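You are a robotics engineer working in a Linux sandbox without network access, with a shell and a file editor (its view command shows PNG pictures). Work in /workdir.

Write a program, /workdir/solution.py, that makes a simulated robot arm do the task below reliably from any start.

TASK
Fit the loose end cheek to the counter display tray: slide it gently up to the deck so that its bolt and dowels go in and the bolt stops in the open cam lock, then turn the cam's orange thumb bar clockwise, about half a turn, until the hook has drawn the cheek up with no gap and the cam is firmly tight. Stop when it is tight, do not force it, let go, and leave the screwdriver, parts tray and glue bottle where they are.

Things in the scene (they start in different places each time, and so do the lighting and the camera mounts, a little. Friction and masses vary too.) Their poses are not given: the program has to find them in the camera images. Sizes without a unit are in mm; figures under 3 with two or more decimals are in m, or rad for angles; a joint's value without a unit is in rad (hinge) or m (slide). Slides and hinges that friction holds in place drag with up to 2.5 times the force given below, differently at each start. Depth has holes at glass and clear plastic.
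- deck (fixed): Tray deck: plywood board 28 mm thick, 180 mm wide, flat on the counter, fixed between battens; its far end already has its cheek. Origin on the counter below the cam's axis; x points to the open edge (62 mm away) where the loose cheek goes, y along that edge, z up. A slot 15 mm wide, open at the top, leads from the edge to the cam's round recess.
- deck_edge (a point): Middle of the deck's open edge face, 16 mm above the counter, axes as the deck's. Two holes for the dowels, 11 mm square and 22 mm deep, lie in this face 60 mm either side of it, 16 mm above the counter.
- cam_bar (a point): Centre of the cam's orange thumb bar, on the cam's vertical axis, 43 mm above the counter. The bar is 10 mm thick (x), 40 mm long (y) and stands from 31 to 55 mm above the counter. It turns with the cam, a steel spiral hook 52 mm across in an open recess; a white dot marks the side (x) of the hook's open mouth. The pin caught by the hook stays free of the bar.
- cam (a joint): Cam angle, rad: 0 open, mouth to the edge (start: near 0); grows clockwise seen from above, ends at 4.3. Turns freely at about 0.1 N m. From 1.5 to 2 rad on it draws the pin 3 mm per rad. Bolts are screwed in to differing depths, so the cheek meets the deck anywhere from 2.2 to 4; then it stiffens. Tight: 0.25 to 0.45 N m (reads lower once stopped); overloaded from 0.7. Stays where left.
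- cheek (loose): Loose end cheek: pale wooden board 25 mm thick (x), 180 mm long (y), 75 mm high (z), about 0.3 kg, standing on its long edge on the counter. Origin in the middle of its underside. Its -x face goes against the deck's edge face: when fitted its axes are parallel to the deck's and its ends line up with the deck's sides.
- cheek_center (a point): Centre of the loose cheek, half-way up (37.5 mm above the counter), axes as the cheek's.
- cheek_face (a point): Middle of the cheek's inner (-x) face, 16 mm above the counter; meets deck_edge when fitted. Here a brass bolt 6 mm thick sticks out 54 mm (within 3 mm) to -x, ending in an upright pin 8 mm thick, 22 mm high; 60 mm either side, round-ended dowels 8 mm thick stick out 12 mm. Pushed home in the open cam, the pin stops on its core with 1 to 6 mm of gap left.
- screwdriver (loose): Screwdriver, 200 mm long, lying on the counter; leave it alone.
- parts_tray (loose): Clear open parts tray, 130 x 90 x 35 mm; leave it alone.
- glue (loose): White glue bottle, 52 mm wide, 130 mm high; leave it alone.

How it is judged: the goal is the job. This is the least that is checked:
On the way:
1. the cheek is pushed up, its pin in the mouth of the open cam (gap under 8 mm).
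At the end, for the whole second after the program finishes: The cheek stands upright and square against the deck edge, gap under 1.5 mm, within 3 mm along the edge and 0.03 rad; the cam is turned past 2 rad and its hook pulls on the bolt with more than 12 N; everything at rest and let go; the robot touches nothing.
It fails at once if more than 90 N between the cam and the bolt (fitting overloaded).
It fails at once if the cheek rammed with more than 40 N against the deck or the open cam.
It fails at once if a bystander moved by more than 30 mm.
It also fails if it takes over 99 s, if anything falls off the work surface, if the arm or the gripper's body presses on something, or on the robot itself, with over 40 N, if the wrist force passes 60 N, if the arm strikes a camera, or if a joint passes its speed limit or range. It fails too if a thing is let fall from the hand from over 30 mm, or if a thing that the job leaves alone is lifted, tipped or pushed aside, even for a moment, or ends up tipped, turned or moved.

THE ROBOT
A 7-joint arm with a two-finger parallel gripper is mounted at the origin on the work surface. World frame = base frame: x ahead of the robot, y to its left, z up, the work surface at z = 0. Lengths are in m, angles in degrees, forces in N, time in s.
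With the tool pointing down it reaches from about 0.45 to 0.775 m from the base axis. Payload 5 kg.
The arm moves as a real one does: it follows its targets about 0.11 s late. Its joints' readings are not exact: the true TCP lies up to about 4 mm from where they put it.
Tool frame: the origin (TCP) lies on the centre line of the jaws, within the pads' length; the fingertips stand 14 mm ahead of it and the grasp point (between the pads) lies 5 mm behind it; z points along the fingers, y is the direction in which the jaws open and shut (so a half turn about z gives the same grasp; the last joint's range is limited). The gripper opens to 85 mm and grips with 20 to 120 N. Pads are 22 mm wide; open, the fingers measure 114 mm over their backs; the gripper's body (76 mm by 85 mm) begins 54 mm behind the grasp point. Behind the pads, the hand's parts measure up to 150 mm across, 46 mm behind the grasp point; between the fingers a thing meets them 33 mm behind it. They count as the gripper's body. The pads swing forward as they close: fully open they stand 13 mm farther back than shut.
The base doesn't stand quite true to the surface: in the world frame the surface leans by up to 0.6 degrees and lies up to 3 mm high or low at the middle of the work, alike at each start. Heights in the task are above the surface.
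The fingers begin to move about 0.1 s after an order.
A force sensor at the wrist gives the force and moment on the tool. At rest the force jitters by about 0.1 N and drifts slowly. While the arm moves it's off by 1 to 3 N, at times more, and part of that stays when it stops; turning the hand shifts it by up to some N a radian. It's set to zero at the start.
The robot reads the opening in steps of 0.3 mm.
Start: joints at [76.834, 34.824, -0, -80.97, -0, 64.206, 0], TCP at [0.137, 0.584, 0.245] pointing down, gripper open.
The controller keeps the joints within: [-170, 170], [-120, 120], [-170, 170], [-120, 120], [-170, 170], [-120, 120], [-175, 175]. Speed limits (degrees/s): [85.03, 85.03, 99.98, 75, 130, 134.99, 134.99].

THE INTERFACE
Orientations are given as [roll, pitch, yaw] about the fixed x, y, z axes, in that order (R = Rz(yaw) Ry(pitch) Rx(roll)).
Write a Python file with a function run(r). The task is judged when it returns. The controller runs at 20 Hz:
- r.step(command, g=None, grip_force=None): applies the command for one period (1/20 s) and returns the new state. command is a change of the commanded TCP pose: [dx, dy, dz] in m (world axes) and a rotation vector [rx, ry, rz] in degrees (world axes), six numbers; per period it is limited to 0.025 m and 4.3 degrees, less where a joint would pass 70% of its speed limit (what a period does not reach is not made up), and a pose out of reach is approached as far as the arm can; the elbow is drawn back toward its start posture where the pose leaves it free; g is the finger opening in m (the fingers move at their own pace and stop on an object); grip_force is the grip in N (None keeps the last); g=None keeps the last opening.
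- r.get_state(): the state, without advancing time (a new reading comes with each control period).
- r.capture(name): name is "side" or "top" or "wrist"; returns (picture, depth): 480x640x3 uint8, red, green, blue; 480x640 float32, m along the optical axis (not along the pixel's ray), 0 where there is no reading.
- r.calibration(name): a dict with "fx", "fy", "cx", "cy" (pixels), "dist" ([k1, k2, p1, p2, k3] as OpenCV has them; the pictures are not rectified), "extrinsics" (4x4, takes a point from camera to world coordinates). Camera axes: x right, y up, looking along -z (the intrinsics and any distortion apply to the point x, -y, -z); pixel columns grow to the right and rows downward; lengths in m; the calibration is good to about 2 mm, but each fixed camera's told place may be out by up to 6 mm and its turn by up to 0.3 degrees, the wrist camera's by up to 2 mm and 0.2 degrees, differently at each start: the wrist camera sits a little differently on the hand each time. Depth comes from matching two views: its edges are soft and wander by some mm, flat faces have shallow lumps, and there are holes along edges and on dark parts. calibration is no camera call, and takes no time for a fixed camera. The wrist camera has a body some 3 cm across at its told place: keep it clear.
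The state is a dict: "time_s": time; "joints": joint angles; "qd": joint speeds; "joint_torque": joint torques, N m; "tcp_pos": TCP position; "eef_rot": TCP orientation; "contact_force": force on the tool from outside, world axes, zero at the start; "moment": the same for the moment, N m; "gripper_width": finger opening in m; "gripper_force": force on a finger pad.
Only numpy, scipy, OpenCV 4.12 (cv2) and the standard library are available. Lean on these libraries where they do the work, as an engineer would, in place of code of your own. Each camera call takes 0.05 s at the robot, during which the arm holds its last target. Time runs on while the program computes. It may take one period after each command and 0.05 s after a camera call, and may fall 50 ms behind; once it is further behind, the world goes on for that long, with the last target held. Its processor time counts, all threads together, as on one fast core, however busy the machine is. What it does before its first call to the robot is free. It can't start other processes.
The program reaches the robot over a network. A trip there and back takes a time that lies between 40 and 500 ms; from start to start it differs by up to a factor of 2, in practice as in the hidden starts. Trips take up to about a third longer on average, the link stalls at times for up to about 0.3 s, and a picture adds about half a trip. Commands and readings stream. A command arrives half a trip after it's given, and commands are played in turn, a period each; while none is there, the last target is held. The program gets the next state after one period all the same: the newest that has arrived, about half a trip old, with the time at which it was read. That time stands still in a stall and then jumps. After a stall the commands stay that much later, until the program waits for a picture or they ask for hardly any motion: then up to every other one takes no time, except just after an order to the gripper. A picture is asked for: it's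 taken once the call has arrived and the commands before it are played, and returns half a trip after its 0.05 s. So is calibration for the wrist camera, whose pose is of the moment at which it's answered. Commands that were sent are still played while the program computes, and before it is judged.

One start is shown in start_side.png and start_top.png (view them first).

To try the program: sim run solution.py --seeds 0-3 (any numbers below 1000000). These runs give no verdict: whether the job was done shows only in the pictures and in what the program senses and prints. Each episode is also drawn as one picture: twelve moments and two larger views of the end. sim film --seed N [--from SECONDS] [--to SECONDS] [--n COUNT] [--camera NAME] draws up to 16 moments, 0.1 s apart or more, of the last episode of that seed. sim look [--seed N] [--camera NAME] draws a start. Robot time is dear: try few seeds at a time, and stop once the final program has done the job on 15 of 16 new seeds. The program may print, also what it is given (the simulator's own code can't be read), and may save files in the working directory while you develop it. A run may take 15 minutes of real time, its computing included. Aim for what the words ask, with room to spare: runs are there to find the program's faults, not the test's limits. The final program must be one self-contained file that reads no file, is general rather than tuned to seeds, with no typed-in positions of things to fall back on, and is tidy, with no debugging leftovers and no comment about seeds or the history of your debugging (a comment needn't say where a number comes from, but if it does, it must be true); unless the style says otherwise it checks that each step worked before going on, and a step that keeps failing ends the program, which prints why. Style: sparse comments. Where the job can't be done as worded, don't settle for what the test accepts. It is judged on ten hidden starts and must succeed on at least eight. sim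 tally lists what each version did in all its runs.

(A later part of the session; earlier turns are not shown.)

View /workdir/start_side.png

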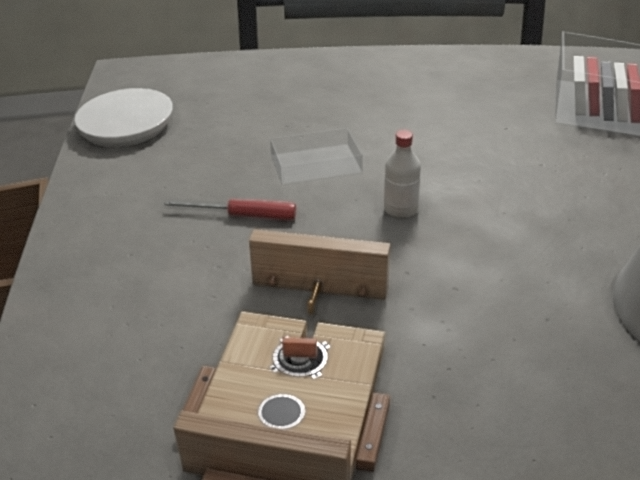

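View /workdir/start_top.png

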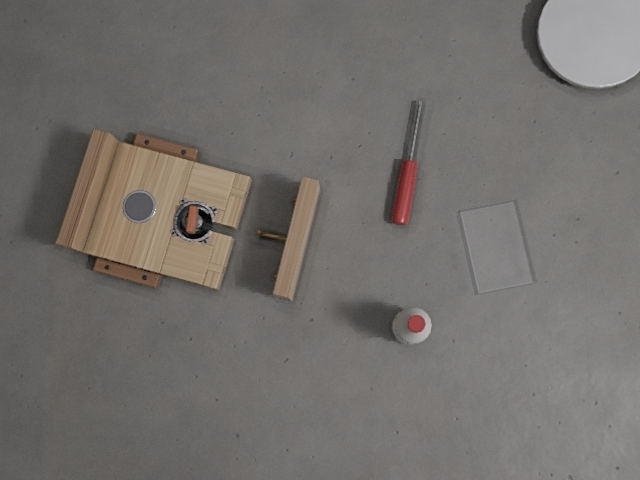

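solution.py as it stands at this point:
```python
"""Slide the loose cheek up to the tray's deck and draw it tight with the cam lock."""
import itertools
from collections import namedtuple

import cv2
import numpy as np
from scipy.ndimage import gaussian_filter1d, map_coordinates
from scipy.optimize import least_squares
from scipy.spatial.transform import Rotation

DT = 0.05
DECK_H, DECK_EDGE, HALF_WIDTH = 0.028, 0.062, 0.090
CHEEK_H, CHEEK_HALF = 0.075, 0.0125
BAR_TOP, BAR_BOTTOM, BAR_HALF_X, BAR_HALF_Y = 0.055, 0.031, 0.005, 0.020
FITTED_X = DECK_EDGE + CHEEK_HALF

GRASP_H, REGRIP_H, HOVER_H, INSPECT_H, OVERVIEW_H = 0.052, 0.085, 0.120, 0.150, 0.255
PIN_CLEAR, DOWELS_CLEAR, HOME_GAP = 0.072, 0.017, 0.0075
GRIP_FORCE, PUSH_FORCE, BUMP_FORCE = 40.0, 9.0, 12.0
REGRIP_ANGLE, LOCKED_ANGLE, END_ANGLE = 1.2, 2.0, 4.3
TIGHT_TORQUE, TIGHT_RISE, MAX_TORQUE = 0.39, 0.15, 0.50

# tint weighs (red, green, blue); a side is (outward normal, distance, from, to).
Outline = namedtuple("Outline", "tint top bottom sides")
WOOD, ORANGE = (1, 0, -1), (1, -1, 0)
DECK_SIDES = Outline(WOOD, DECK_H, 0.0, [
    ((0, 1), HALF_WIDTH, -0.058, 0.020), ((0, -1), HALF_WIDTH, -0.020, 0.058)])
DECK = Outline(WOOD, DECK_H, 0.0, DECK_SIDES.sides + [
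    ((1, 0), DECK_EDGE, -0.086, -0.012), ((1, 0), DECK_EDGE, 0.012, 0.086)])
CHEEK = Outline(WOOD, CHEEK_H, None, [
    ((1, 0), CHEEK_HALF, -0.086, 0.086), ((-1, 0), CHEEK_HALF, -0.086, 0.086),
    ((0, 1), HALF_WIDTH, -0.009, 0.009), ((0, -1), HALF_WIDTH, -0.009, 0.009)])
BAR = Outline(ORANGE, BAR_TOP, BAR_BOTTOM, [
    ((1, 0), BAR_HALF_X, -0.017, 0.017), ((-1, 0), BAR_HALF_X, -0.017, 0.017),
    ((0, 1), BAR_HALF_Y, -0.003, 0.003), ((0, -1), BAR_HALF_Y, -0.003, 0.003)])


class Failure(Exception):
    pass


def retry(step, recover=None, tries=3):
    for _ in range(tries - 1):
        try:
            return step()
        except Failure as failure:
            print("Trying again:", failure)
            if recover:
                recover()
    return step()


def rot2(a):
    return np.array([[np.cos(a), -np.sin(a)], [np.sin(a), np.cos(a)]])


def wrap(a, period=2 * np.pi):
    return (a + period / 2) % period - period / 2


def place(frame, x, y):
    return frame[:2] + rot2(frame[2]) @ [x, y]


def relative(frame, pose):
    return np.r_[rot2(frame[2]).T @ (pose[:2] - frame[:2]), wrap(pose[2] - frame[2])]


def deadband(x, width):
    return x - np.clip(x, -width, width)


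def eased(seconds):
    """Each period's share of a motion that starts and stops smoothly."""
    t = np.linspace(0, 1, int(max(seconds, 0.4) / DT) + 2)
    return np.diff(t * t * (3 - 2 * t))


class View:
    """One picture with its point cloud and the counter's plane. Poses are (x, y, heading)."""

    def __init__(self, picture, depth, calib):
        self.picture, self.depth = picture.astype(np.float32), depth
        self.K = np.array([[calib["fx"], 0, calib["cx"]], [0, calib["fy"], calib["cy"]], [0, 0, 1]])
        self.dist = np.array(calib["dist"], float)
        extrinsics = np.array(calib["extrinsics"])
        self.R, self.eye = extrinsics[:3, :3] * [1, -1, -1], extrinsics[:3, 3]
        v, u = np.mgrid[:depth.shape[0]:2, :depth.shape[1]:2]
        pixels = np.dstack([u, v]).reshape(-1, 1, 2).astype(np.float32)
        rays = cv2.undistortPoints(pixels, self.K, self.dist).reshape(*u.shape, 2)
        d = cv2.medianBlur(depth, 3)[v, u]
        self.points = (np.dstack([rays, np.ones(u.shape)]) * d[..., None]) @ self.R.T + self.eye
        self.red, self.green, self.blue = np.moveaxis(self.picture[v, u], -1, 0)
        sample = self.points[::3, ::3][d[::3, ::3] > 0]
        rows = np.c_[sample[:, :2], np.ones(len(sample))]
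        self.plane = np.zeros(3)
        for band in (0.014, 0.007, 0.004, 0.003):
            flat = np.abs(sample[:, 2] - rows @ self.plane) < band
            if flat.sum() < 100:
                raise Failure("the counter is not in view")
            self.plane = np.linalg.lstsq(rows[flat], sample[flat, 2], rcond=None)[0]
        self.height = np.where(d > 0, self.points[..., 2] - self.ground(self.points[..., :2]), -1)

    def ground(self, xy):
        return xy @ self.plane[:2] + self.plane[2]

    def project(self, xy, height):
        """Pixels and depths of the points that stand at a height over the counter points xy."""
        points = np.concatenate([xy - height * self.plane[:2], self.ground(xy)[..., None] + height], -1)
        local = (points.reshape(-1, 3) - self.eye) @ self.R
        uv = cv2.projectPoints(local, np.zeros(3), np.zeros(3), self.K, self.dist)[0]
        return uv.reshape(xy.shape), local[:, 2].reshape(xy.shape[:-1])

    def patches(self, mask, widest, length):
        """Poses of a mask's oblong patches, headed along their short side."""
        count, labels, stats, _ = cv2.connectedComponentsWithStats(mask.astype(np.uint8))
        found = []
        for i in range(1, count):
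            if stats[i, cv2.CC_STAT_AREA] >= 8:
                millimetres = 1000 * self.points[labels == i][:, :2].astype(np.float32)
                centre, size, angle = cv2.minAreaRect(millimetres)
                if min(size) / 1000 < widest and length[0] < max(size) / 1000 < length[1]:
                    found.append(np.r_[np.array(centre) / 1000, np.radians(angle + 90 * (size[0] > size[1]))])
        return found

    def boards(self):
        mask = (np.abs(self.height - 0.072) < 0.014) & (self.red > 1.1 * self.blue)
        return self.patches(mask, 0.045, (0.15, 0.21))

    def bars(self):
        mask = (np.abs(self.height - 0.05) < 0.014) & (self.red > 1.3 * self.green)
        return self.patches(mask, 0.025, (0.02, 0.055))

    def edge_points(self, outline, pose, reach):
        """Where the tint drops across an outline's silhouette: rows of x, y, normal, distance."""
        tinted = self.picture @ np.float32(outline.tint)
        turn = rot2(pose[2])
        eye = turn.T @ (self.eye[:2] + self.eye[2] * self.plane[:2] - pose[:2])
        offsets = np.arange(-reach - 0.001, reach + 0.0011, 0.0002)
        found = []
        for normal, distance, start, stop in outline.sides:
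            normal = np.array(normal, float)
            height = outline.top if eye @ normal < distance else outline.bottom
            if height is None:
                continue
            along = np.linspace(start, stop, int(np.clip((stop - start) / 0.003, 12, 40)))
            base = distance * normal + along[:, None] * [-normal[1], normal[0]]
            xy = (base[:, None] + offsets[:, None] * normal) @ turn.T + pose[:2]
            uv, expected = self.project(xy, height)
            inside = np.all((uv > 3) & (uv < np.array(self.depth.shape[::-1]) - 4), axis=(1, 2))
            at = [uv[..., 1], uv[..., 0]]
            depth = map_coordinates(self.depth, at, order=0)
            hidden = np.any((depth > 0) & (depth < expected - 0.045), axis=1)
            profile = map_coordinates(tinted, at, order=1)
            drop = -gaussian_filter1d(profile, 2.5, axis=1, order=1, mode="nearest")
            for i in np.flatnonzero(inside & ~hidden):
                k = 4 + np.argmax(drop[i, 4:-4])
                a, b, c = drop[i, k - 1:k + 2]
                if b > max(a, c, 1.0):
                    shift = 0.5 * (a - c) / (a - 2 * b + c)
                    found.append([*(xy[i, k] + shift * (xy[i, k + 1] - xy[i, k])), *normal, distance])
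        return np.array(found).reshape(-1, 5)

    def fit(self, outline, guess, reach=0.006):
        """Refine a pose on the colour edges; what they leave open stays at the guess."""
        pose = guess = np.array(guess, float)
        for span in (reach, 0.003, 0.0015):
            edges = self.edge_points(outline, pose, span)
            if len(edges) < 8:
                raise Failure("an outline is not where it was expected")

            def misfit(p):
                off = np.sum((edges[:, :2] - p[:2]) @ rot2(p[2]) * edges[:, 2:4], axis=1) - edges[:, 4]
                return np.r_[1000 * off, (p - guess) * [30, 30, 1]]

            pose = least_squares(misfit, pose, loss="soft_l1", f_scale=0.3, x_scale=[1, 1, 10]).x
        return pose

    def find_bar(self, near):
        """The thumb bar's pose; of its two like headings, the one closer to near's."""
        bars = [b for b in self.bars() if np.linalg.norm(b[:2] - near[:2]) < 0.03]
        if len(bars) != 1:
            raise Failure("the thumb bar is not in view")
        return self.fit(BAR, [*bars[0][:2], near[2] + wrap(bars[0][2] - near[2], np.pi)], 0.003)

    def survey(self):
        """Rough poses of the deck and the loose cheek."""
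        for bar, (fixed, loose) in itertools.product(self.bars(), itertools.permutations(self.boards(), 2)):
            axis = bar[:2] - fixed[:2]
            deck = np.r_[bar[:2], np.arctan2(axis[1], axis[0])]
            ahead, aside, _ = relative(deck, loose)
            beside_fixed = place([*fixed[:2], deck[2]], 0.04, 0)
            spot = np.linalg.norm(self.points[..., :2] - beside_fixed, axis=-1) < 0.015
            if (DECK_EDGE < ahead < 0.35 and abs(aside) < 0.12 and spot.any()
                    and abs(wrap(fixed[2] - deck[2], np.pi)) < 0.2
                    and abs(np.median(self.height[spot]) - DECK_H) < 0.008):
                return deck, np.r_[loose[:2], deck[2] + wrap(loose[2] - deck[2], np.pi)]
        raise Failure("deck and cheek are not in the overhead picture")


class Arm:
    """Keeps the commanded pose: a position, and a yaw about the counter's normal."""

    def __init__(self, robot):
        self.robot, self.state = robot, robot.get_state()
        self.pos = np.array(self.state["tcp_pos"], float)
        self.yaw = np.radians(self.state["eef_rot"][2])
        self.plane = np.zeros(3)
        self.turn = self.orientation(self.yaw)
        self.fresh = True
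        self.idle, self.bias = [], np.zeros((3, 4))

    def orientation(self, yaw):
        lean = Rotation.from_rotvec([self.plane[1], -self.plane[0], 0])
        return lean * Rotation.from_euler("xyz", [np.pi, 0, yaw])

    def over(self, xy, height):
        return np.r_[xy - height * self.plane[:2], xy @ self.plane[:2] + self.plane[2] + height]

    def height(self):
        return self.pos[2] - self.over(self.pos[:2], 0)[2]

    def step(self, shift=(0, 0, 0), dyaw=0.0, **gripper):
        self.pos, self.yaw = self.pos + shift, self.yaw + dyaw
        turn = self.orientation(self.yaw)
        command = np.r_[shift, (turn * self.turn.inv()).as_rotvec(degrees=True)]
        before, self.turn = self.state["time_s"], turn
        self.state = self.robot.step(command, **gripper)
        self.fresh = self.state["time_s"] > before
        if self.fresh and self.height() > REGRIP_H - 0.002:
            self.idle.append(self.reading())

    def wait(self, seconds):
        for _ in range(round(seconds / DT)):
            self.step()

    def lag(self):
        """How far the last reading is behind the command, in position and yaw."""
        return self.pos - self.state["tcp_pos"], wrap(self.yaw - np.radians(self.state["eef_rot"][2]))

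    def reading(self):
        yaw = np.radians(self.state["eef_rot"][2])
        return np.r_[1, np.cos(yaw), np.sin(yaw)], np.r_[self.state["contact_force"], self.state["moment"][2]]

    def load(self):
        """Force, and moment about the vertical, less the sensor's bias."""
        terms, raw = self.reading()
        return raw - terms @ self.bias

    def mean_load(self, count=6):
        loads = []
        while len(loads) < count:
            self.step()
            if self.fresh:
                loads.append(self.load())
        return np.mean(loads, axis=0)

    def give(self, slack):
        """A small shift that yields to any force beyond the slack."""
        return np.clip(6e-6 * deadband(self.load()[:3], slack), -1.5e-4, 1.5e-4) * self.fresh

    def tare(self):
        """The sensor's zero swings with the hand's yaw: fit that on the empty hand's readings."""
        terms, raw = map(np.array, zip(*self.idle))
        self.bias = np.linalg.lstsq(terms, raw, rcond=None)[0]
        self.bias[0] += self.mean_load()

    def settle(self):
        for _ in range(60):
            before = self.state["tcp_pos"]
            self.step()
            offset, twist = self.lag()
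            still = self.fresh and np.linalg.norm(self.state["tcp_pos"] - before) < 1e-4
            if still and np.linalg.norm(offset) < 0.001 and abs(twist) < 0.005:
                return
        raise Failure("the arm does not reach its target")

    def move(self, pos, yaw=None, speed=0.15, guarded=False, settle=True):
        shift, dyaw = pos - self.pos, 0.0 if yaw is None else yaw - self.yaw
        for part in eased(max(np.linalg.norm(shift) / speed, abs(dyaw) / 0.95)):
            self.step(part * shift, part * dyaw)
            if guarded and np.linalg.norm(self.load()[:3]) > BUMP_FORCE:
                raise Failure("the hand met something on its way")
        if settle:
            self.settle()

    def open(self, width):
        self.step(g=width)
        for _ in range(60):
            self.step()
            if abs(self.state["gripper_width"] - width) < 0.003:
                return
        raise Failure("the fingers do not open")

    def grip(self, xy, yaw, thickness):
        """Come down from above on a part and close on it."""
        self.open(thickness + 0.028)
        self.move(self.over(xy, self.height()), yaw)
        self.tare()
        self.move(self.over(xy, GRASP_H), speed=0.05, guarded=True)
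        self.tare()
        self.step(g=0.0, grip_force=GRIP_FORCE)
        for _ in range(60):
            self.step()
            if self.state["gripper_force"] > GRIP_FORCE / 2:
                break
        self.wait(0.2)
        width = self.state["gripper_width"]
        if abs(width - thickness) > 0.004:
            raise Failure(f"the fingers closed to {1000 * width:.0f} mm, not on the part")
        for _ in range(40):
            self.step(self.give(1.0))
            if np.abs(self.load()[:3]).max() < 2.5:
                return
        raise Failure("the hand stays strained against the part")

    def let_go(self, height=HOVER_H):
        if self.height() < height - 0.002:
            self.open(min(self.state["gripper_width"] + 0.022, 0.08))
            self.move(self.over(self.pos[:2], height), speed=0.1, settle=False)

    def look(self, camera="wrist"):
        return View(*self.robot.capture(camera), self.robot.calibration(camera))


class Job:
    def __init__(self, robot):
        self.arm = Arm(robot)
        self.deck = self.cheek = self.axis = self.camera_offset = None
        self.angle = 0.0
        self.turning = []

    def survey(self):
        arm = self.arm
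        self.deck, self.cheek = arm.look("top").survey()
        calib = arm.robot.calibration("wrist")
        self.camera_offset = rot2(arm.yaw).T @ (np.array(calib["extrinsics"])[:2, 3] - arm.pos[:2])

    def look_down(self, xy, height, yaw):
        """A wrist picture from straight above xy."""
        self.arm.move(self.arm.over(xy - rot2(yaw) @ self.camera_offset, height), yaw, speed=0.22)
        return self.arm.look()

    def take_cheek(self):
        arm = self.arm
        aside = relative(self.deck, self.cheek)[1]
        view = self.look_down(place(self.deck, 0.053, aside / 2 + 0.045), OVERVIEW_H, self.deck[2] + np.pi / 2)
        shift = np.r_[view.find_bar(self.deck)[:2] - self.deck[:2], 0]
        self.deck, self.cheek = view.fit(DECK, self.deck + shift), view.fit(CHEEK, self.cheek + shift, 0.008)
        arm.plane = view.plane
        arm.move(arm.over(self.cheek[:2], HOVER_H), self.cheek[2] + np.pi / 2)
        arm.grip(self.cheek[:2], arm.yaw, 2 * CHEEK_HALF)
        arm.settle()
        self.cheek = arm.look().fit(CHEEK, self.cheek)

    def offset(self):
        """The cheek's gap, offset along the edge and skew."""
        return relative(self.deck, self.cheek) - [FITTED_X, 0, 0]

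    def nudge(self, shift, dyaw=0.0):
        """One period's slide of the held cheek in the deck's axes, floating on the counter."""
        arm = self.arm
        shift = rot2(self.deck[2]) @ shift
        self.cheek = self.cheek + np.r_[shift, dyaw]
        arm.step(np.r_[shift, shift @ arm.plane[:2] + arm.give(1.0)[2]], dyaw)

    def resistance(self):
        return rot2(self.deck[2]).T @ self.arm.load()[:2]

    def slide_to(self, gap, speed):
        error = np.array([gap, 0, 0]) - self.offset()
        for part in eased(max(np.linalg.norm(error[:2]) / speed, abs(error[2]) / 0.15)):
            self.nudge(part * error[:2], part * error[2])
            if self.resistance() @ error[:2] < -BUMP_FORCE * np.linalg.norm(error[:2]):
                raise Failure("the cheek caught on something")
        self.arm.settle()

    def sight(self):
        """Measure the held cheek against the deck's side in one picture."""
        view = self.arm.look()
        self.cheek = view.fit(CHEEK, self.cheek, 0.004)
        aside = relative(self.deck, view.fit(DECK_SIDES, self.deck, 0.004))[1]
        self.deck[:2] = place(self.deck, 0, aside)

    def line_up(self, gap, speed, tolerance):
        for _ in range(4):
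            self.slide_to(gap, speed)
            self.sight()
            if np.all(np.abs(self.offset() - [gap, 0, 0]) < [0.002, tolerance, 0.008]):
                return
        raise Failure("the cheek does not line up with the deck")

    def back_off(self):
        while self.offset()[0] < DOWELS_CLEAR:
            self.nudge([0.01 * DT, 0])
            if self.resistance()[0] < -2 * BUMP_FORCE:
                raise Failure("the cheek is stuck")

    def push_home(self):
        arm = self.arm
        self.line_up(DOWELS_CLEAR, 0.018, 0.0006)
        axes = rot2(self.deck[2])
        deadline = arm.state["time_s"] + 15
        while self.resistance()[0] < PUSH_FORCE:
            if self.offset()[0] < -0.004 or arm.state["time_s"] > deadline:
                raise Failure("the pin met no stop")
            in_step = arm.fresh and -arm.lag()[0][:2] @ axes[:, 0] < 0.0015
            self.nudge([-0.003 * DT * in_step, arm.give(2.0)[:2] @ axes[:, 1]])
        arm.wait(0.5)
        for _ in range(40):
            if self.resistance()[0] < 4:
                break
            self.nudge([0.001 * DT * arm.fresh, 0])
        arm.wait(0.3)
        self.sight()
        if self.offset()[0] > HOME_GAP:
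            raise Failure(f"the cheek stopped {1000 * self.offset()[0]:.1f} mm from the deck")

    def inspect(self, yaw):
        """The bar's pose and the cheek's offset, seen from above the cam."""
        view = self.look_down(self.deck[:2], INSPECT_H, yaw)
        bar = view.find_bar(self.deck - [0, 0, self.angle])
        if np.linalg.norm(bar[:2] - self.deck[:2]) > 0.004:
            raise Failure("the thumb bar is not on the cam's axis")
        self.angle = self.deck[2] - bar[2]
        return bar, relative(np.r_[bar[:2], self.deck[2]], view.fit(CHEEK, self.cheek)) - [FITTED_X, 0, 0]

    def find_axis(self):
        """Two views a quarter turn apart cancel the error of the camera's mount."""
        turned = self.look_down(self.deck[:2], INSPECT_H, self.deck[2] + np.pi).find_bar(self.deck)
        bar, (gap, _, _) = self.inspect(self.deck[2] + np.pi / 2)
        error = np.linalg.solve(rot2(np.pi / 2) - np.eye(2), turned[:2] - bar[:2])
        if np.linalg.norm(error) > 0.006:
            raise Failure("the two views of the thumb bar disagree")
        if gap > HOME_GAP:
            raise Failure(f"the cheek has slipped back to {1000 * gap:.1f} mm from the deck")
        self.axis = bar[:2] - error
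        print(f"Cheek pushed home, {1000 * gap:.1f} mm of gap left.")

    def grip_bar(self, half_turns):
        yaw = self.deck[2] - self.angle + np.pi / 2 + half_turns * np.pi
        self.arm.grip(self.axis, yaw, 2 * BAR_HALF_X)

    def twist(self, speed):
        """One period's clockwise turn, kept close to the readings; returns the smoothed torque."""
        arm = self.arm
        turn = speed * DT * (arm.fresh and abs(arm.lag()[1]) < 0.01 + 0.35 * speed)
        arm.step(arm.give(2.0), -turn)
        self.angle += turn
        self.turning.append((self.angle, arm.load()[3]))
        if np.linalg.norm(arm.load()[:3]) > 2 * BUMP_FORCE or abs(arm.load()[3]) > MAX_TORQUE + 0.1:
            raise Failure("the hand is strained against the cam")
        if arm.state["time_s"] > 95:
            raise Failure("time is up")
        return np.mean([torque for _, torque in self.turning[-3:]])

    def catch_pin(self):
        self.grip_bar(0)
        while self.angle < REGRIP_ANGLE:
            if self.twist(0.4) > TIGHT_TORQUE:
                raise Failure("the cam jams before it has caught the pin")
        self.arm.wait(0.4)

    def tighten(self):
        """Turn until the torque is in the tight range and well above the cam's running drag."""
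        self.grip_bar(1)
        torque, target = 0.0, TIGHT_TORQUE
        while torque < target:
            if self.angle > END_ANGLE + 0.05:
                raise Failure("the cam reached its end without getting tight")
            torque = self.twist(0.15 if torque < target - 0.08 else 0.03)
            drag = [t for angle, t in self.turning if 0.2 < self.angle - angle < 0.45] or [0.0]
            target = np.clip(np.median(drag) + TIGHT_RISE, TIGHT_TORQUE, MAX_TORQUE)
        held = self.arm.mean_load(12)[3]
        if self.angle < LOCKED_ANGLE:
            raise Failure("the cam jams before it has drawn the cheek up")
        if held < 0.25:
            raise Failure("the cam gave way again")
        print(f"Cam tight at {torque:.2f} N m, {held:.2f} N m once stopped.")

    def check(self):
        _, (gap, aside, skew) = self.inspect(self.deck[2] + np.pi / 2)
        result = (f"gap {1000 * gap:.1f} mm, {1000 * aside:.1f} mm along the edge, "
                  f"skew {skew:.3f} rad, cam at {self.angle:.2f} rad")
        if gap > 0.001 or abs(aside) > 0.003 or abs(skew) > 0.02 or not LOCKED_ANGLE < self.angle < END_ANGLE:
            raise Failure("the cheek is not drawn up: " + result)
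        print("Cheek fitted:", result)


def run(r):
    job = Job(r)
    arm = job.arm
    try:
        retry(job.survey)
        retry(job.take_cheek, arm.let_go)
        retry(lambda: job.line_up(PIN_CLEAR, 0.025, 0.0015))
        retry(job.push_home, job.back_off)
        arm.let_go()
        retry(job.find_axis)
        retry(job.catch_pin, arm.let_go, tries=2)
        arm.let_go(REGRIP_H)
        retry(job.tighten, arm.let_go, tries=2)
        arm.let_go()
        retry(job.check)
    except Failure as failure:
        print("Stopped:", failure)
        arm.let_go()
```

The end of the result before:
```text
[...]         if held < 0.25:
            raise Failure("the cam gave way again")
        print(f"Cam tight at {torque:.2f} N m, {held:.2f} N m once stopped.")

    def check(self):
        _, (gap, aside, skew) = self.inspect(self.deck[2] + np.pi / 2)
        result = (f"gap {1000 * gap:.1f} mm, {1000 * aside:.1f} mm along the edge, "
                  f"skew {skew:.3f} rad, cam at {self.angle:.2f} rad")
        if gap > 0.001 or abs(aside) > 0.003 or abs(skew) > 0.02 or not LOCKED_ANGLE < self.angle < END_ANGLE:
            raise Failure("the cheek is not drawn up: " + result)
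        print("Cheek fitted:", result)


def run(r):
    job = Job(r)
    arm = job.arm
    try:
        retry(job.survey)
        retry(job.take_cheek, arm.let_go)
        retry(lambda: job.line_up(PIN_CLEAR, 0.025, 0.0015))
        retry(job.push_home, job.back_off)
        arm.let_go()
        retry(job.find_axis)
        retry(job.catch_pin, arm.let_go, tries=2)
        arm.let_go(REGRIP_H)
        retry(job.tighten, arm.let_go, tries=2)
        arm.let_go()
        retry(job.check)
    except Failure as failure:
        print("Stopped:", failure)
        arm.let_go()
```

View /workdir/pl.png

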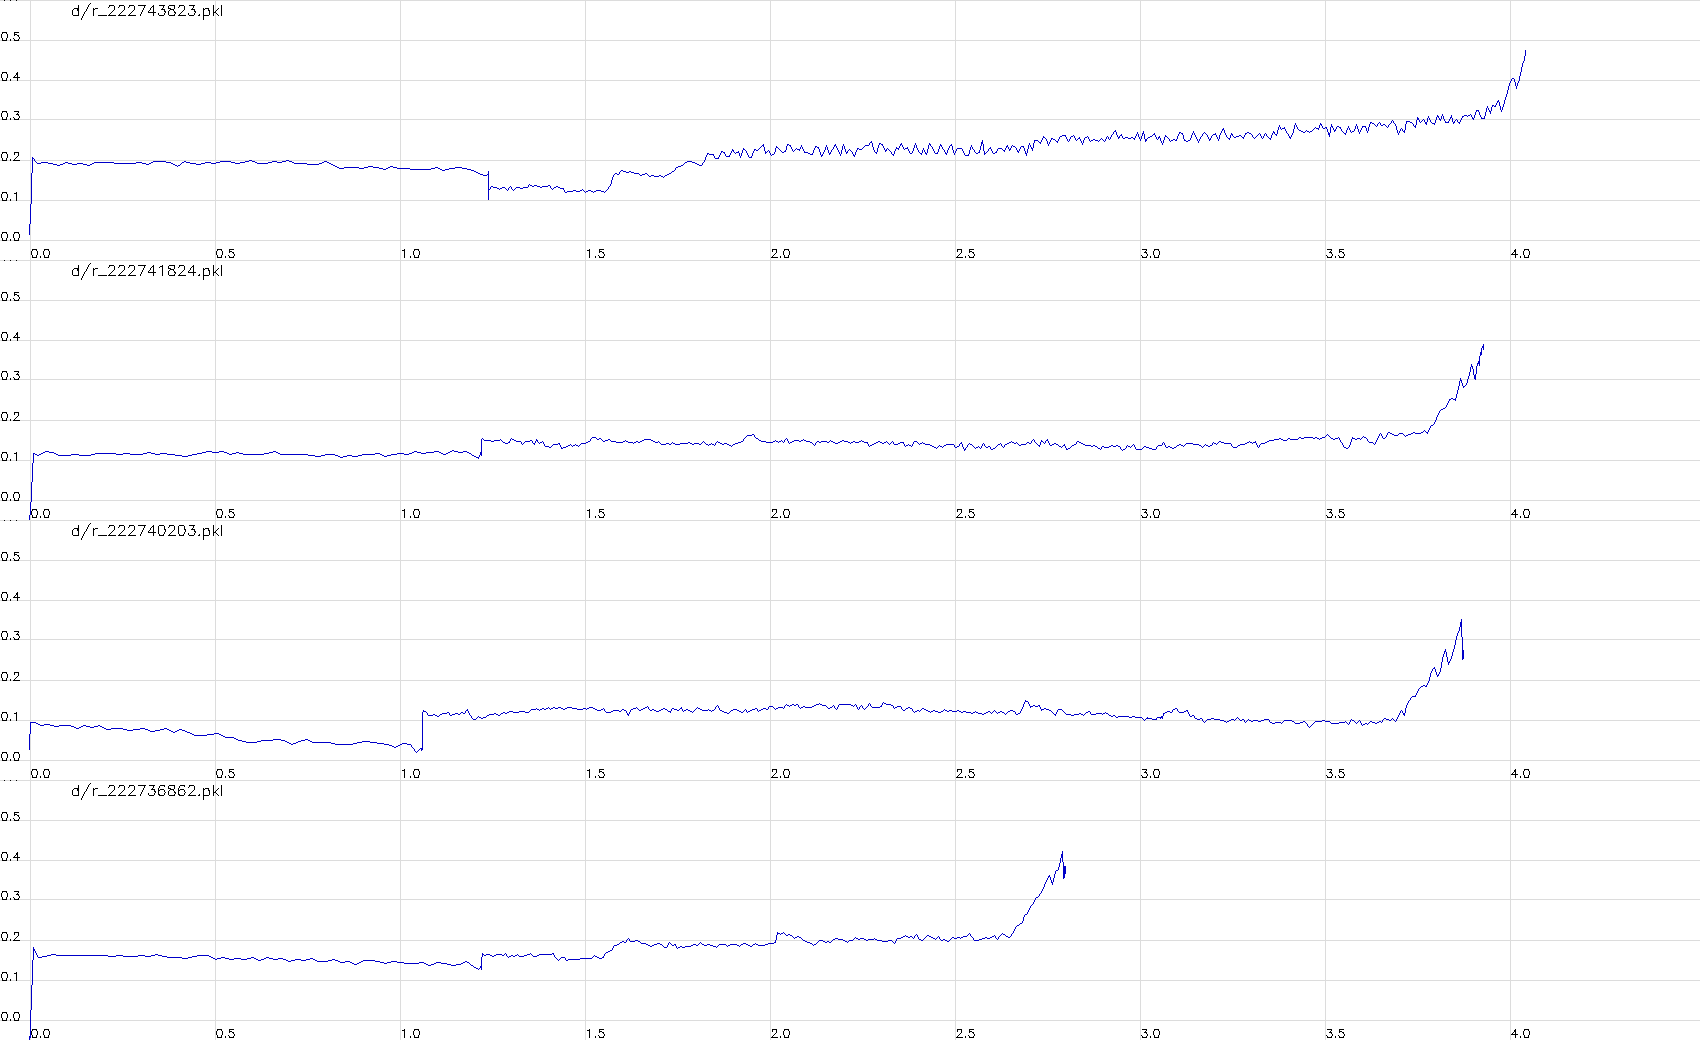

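```bash
cd /workdir; sed -i 's/0.39, 0.15, 0.50/0.39, 0.17, 0.50/' solution.py
python3 - <<'E'
s=open('solution.py').read()
s=s.replace('''        retry(job.check)
''','''        retry(job.check)
        job.grip_bar(1)
        a0=job.angle
        for sign,n in ((1,45),(-1,230)):
            rows=[]
            for i in range(n):
                arm.step(arm.give(2.0),-sign*0.03*DT)
                rows.append((wrap(job.deck[2]+1.5*np.pi-np.radians(arm.state["eef_rot"][2])-a0),arm.load()[3]))
            rows=np.array(rows)
            print(sign,' '.join('%.3f:%.2f'%tuple(rows[i:i+5].mean(0)) for i in range(0,n,5)))
        arm.let_go()
''')
open('pull.py','w').write(s)
E
sim run pull.py --seeds 9,7
```

```text
seed 9: ran (85.98 s, 0.05 s of it while the program computed)
  peaks (forces smoothed over 0.04 s; joint_speed as a share of its limit): {'wrist_N': 13.35, 'joint_speed': 0.54}
  printed:
    Cheek pushed home, 5.4 mm of gap left.
    Cam tight at 0.43 N m, 0.45 N m once stopped.
    Cheek fitted: gap -0.3 mm, -1.0 mm along the edge, skew 0.002 rad, cam at 3.99 rad
    1 0.001:0.04 0.007:0.21 0.015:0.25 0.022:0.28 0.030:0.31 0.037:0.34 0.045:0.37 0.052:0.40 0.060:0.43
    -1 0.065:0.40 0.060:0.21 0.053:0.08 0.045:0.05 0.038:0.02 0.030:-0.00 0.023:-0.03 0.015:-0.06 0.008:-0.09 0.000:-0.11 -0.007:-0.14 -0.015:-0.16 -0.022:-0.19 -0.030:-0.21 -0.037:-0.22 -0.045:-0.19 -0.052:-0.19 -0.060:-0.22 -0.067:-0.22 -0.075:-0.18 -0.082:-0.19 -0.090:-0.20 -0.097:-0.19 -0.105:-0.18 -0.112:-0.17 -0.120:-0.16 -0.127:-0.17 -0.135:-0.16 -0.142:-0.15 -0.150:-0.15 -0.157:-0.14 -0.165:-0.14 -0.172:-0.15 -0.180:-0.14 -0.187:-0.13 -0.195:-0.13 -0.202:-0.14 -0.210:-0.15 -0.217:-0.14 -0.225:-0.13 -0.232:-0.13 -0.240:-0.14 -0.247:-0.15 -0.255:-0.13 -0.262:-0.12 -0.270:-0.13
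seed 7: ran (80.61 s, 0.05 s of it while the program computed)
  peaks (forces smoothed over 0.04 s; joint_speed as a share of its limit): {'wrist_N': 15.05, 'joint_speed': 0.55}
  printed:
    Cheek pushed home, 1.6 mm of gap left.
    Cam tight at 0.39 N m, 0.41 N m once stopped.
    Cheek fitted: gap -0.6 mm, -0.9 mm along the edge, skew 0.002 rad, cam at 2.77 rad
    1 0.000:0.03 0.006:0.23 0.013:0.34 0.021:0.39 0.028:0.42 0.036:0.42 0.043:0.38 0.051:0.42 0.058:0.45
    -1 0.065:0.47 0.061:0.32 0.054:0.13 0.046:0.08 0.039:0.03 0.031:-0.01 0.024:-0.05 0.016:-0.09 0.009:-0.13 0.002:-0.17 -0.006:-0.18 -0.013:-0.19 -0.021:-0.22 -0.028:-0.21 -0.036:-0.24 -0.043:-0.23 -0.051:-0.24 -0.059:-0.23 -0.066:-0.19 -0.074:-0.22 -0.081:-0.20 -0.088:-0.21 -0.096:-0.21 -0.104:-0.20 -0.111:-0.20 -0.119:-0.19 -0.126:-0.19 -0.134:-0.19 -0.141:-0.18 -0.149:-0.17 -0.156:-0.17 -0.164:-0.18 -0.171:-0.17 -0.179:-0.15 -0.186:-0.16 -0.194:-0.17 -0.201:-0.17 -0.209:-0.16 -0.216:-0.15 -0.224:-0.15 -0.231:-0.16 -0.239:-0.16 -0.246:-0.17 -0.254:-0.17 -0.261:-0.16 -0.269:-0.15
seed 7 drawn, picture: /workdir/pics/film_20_7.png
seed 9 drawn, picture: /workdir/pics/film_20_9.png
2 run
```

```bash
cd /workdir; python3 - <<'E'
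s=open('solution.py').read()
s=s.replace('def inspect(self, yaw):','def inspect(self):').replace('INSPECT_H, yaw)','INSPECT_H, self.deck[2] + np.pi / 2)').replace('self.inspect(self.deck[2] + np.pi / 2)','self.inspect()')
open('solution.py','w').write(s)
E
grep -n "inspect\|INSPECT" solution.py; sim run solution.py --seeds 100-107 | grep -v drawn | sed 's/(forces smoothed.*limit)//'
```

```text
17:GRASP_H, REGRIP_H, HOVER_H, INSPECT_H, OVERVIEW_H = 0.052, 0.085, 0.120, 0.150, 0.255
419:    def inspect(self):
421:        view = self.look_down(self.deck[:2], INSPECT_H, self.deck[2] + np.pi / 2)
430:        turned = self.look_down(self.deck[:2], INSPECT_H, self.deck[2] + np.pi).find_bar(self.deck)
431:        bar, (gap, _, _) = self.inspect()
482:        _, (gap, aside, skew) = self.inspect()
seed 100: ran (61.48 s)
  peaks : {'wrist_N': 14.72, 'joint_speed': 0.56}
  printed:
    Cheek pushed home, 1.6 mm of gap left.
    Cam tight at 0.39 N m, 0.43 N m once stopped.
    Cheek fitted: gap -0.9 mm, -0.6 mm along the edge, skew -0.001 rad, cam at 2.93 rad
seed 101: ran (59.38 s, 0.06 s of it while the program computed)
  peaks : {'wrist_N': 13.05, 'joint_speed': 0.53}
  printed:
    Cheek pushed home, 0.2 mm of gap left.
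    Cam tight at 0.39 N m, 0.36 N m once stopped.
    Cheek fitted: gap -1.0 mm, -0.7 mm along the edge, skew 0.001 rad, cam at 2.47 rad
seed 102: ran (60.18 s, 0.06 s of it while the program computed)
  peaks : {'wrist_N': 14.58, 'joint_speed': 0.55}
  printed:
    Cheek pushed home, 0.3 mm of gap left.
    Cam tight at 0.40 N m, 0.42 N m once stopped.
    Cheek fitted: gap -0.4 mm, -1.1 mm along the edge, skew 0.001 rad, cam at 2.44 rad
seed 103: ran (59.5 s, 0.05 s of it while the program computed)
  peaks : {'wrist_N': 13.15, 'joint_speed': 0.52}
  printed:
    Cheek pushed home, 1.8 mm of gap left.
    Cam tight at 0.41 N m, 0.44 N m once stopped.
    Cheek fitted: gap -0.3 mm, -0.9 mm along the edge, skew 0.002 rad, cam at 2.91 rad
seed 104: ran (61.41 s, 0.05 s of it while the program computed)
  peaks : {'wrist_N': 14.05, 'joint_speed': 0.56}
  printed:
    Cheek pushed home, 2.6 mm of gap left.
    Cam tight at 0.39 N m, 0.42 N m once stopped.
    Cheek fitted: gap -0.7 mm, -0.8 mm along the edge, skew 0.001 rad, cam at 3.01 rad
seed 105: ran (59.63 s, 0.05 s of it while the program computed)
  peaks : {'wrist_N': 13.15, 'joint_speed': 0.55}
  printed:
    Cheek pushed home, 2.1 mm of gap left.
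    Cam tight at 0.39 N m, 0.36 N m once stopped.
    Cheek fitted: gap -0.7 mm, -1.0 mm along the edge, skew 0.000 rad, cam at 3.04 rad
seed 106: ran (65.08 s, 0.06 s of it while the program computed)
  peaks : {'wrist_N': 12.95, 'joint_speed': 0.55}
  printed:
    Cheek pushed home, 3.3 mm of gap left.
    Cam tight at 0.41 N m, 0.44 N m once stopped.
    Cheek fitted: gap -0.7 mm, -0.7 mm along the edge, skew -0.001 rad, cam at 3.53 rad
seed 107: ran (64.02 s, 0.07 s of it while the program computed)
  peaks : {'wrist_N': 13.34, 'joint_speed': 0.52}
  printed:
    Cheek pushed home, 5.3 mm of gap left.
    Cam tight at 0.39 N m, 0.42 N m once stopped.
    Cheek fitted: gap -0.1 mm, -1.5 mm along the edge, skew 0.002 rad, cam at 3.78 rad
8 run
```

```bash
cd /workdir; sim run solution.py --seeds 108-115 | sed 's/(forces smoothed.*limit)//'; sim tally
```

```text
seed 108: ran (62.96 s, 0.05 s of it while the program computed)
  peaks : {'wrist_N': 13.97, 'joint_speed': 0.57}
  printed:
    Cheek pushed home, 3.5 mm of gap left.
    Cam tight at 0.40 N m, 0.42 N m once stopped.
    Cheek fitted: gap -0.8 mm, -0.8 mm along the edge, skew 0.001 rad, cam at 3.30 rad
seed 109: ran (61.8 s)
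  peaks : {'wrist_N': 14.16, 'joint_speed': 0.54}
  printed:
    Cheek pushed home, 3.2 mm of gap left.
    Cam tight at 0.40 N m, 0.43 N m once stopped.
    Cheek fitted: gap -0.8 mm, -0.8 mm along the edge, skew 0.002 rad, cam at 3.15 rad
seed 110: ran (66.32 s, 0.06 s of it while the program computed)
  peaks : {'wrist_N': 12.71, 'joint_speed': 0.53}
  printed:
    Cheek pushed home, 4.7 mm of gap left.
    Cam tight at 0.41 N m, 0.35 N m once stopped.
    Cheek fitted: gap -1.0 mm, -0.8 mm along the edge, skew 0.002 rad, cam at 3.88 rad
seed 111: ran (65.59 s, 0.05 s of it while the program computed)
  peaks : {'wrist_N': 14.0, 'joint_speed': 0.53}
  printed:
    Cheek pushed home, 3.7 mm of gap left.
    Cam tight at 0.40 N m, 0.43 N m once stopped.
    Cheek fitted: gap -0.9 mm, -0.8 mm along the edge, skew 0.003 rad, cam at 3.65 rad
seed 112: ran (64.08 s)
  peaks : {'wrist_N': 15.95, 'joint_speed': 0.56}
  printed:
    Cheek pushed home, 4.0 mm of gap left.
    Cam tight at 0.41 N m, 0.42 N m once stopped.
    Cheek fitted: gap -0.9 mm, -0.6 mm along the edge, skew 0.002 rad, cam at 3.52 rad
seed 113: ran (66.48 s, 0.06 s of it while the program computed)
  peaks : {'wrist_N': 13.01, 'joint_speed': 0.53}
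  printed:
    Cheek pushed home, 5.4 mm of gap left.
    Cam tight at 0.42 N m, 0.44 N m once stopped.
    Cheek fitted: gap -0.7 mm, -0.8 mm along the edge, skew 0.002 rad, cam at 3.97 rad
seed 114: ran (57.36 s, 0.06 s of it while the program computed)
  peaks : {'wrist_N': 12.53, 'joint_speed': 0.52}
  printed:
    Cheek pushed home, 0.5 mm of gap left.
    Cam tight at 0.40 N m, 0.37 N m once stopped.
    Cheek fitted: gap -0.7 mm, -0.8 mm along the edge, skew -0.001 rad, cam at 2.60 rad
seed 115: ran (64.37 s, 0.05 s of it while the program computed)
  peaks : {'wrist_N': 13.3, 'joint_speed': 0.52}
  printed:
    Cheek pushed home, 4.1 mm of gap left.
    Cam tight at 0.39 N m, 0.41 N m once stopped.
    Cheek fitted: gap -0.8 mm, -0.9 mm along the edge, skew -0.000 rad, cam at 3.70 rad
seed 108 drawn, picture: /workdir/pics/film_36_108.png
seed 109 drawn, picture: /workdir/pics/film_36_109.png
seed 110 drawn, picture: /workdir/pics/film_36_110.png
seed 111 drawn, picture: /workdir/pics/film_36_111.png
seed 112 drawn, picture: /workdir/pics/film_36_112.png
seed 113 drawn, picture: /workdir/pics/film_36_113.png
seed 114 drawn, picture: /workdir/pics/film_36_114.png
seed 115 drawn, picture: /workdir/pics/film_36_115.png
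8 run
version 1, p0.py: 2 runs, on seeds 1-2; peak wrist force 0 N, highest fall 0 mm, largest shift of a thing to be left alone 0 mm
version 2, p1.py: 2 runs, on seeds 1-2; peak wrist force 2 N, highest fall 0 mm, largest shift of a thing to be left alone 0 mm
version 3, dev.py: 1 runs, on seeds 1; peak wrist force 1 N, highest fall 0 mm, largest shift of a thing to be left alone 0 mm
version 4, dev.py: 5 runs, on seeds 1-5; peak wrist force 30 N, highest fall 0 mm, largest shift of a thing to be left alone 0 mm
version 5, dev.py: 4 runs, on seeds 2,4-6; peak wrist force 12 N, highest fall 0 mm, largest shift of a thing to be left alone 0 mm
version 6, dev.py: 4 runs, on seeds 5,7-9; peak wrist force 13 N, highest fall 0 mm, largest shift of a thing to be left alone 0 mm
version 7, pull.py: 2 runs, on seeds 7,9; peak wrist force 15 N, highest fall 0 mm, largest shift of a thing to be left alone 0 mm
version 8, solution.py as it stands: 16 runs, on seeds 100-115; peak wrist force 16 N, highest fall 0 mm, largest shift of a thing to be left alone 0 mm
```

```bash
cd /workdir; python3 -c "
import cv2,glob,numpy as np
ims=[cv2.imread(glob.glob(f'pics/film_*_{s}.png')[0])[675:1000,150:600] for s in range(100,116)]
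cv2.imwrite('m.png',np.vstack([np.hstack(ims[i:i+4]) for i in range(0,16,4)]))"
```

View /workdir/m.png

View /workdir/pics/film_36_113.png

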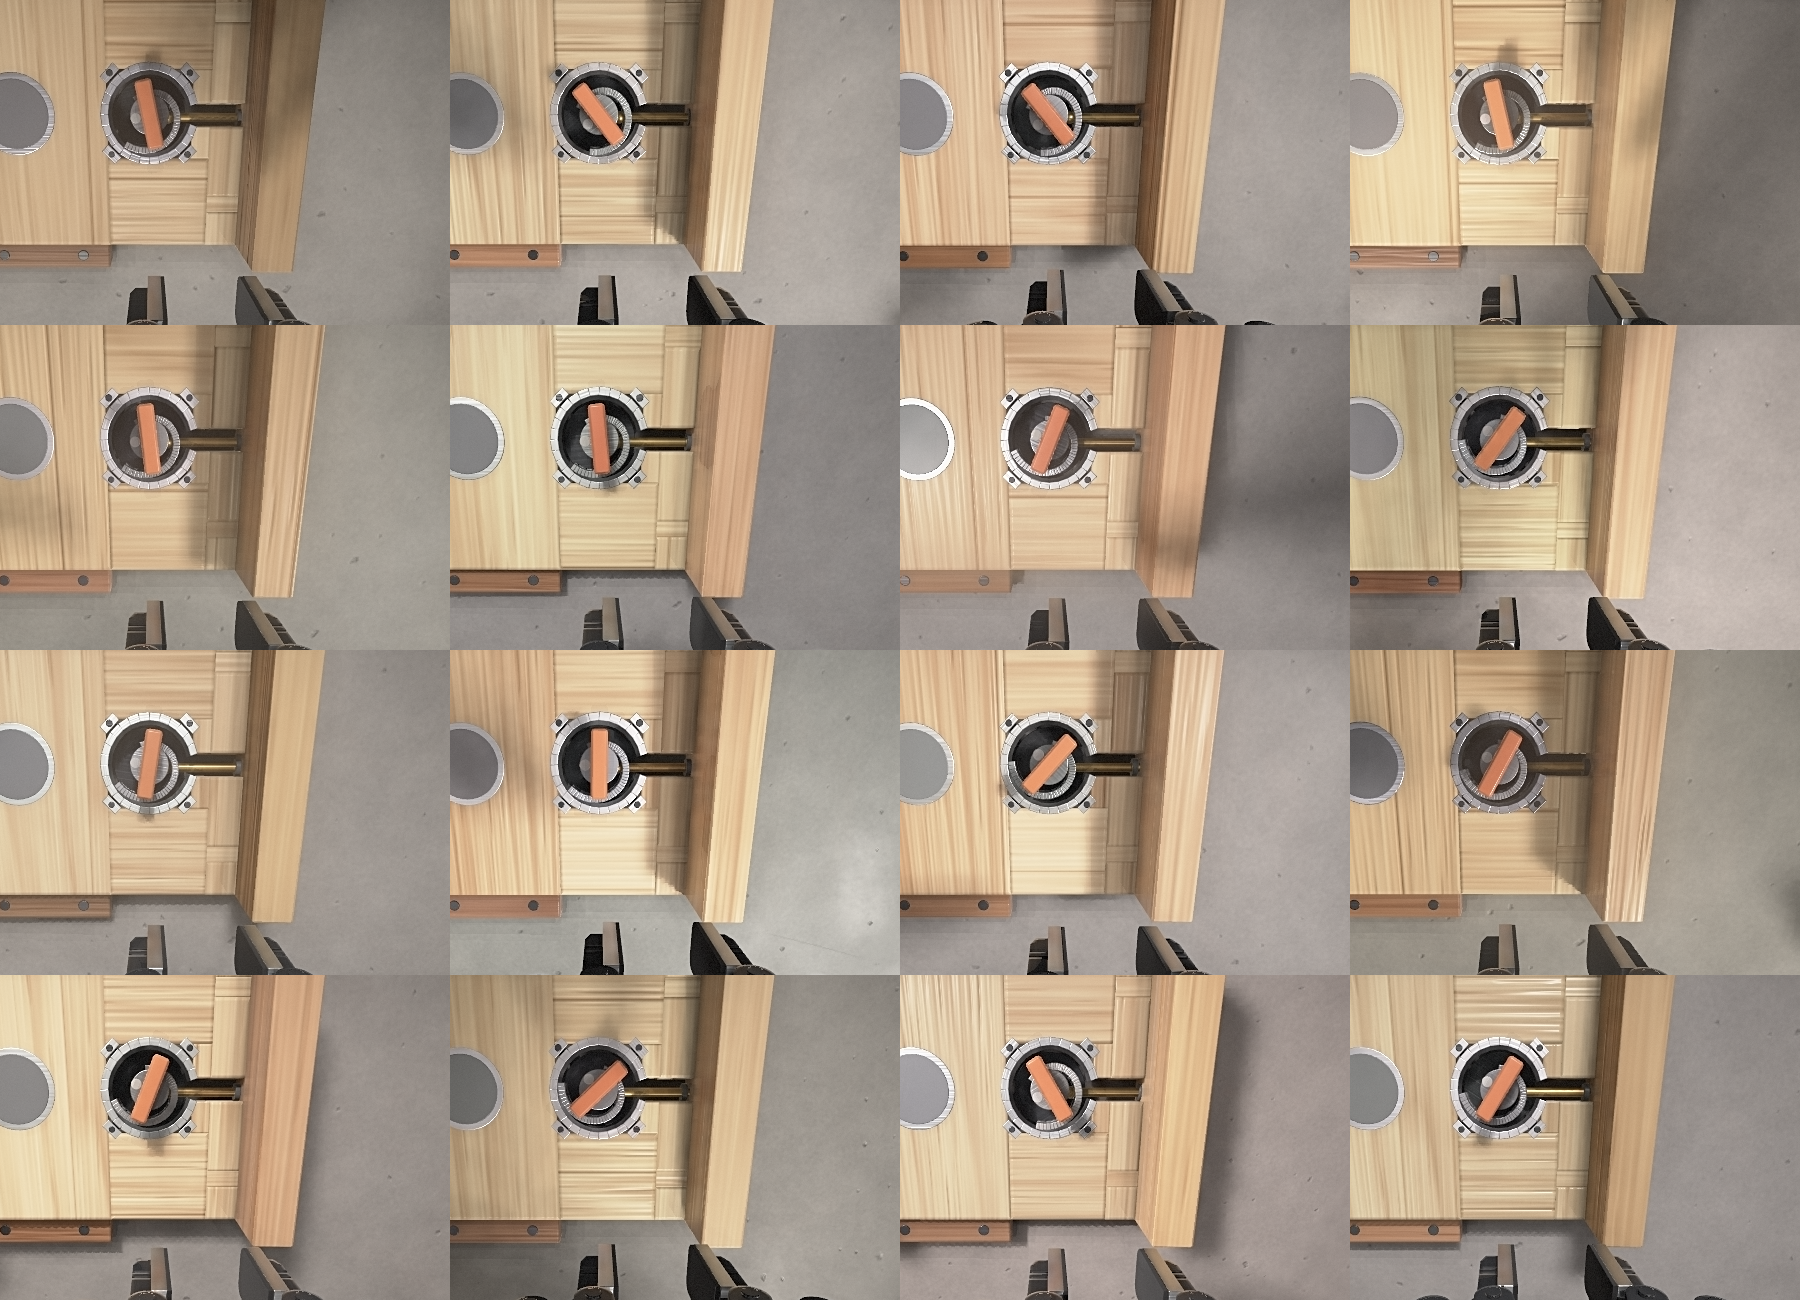

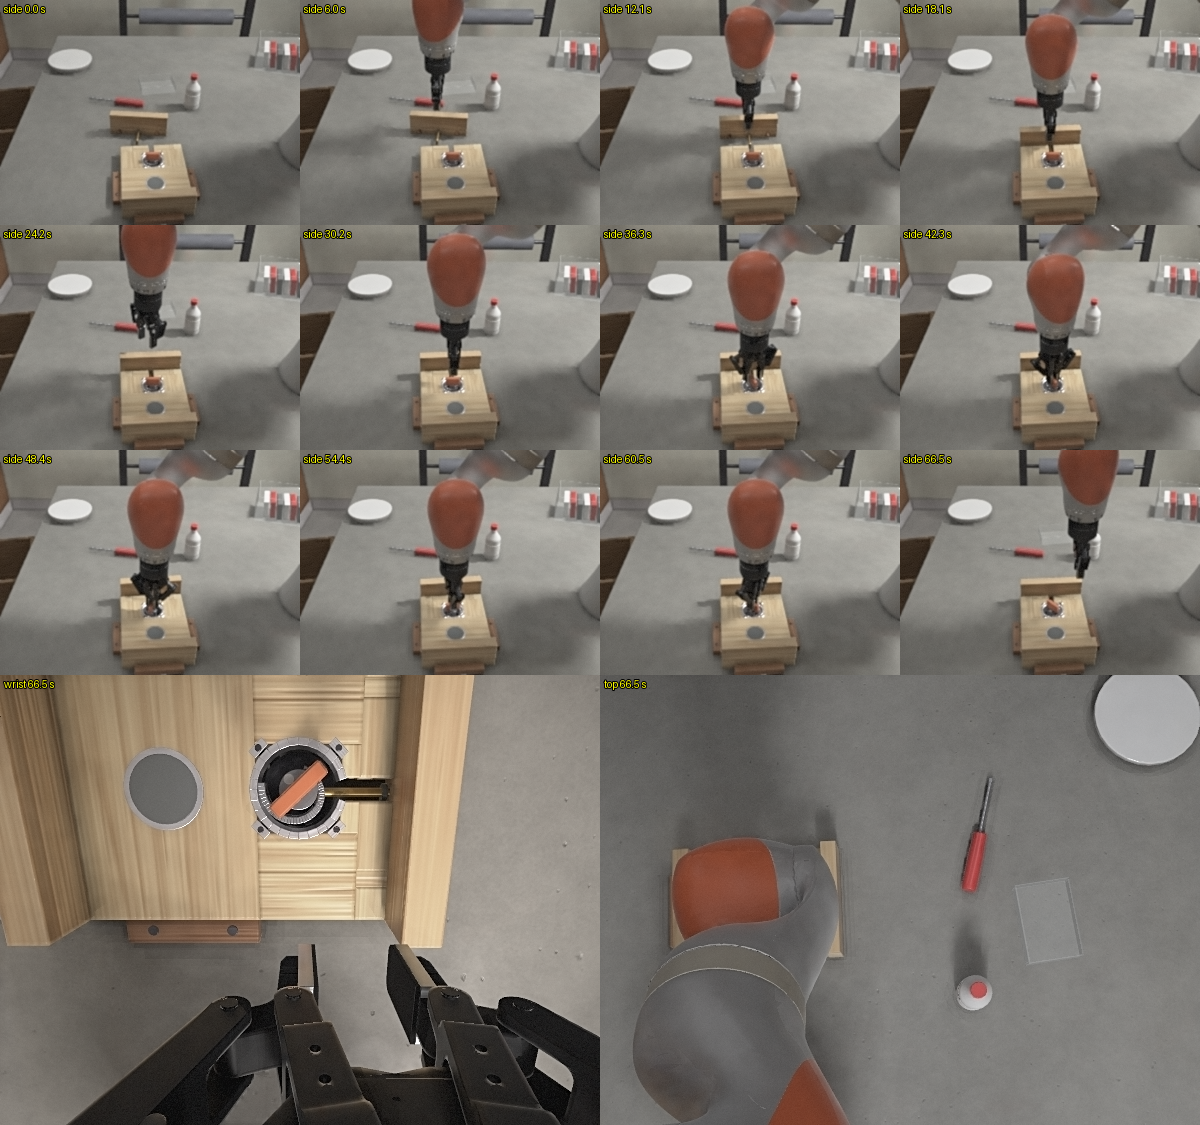

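```bash
cd /workdir; rm -rf d __pycache__ p0.py p1.py u.py vis.py t1.py tail.py dev.py pull.py pl.py tq.py cq.py bq.py m.png m0.png m1.png pl.png; ls
```

```text
pics
solution.py
start_side.png
start_top.png
```

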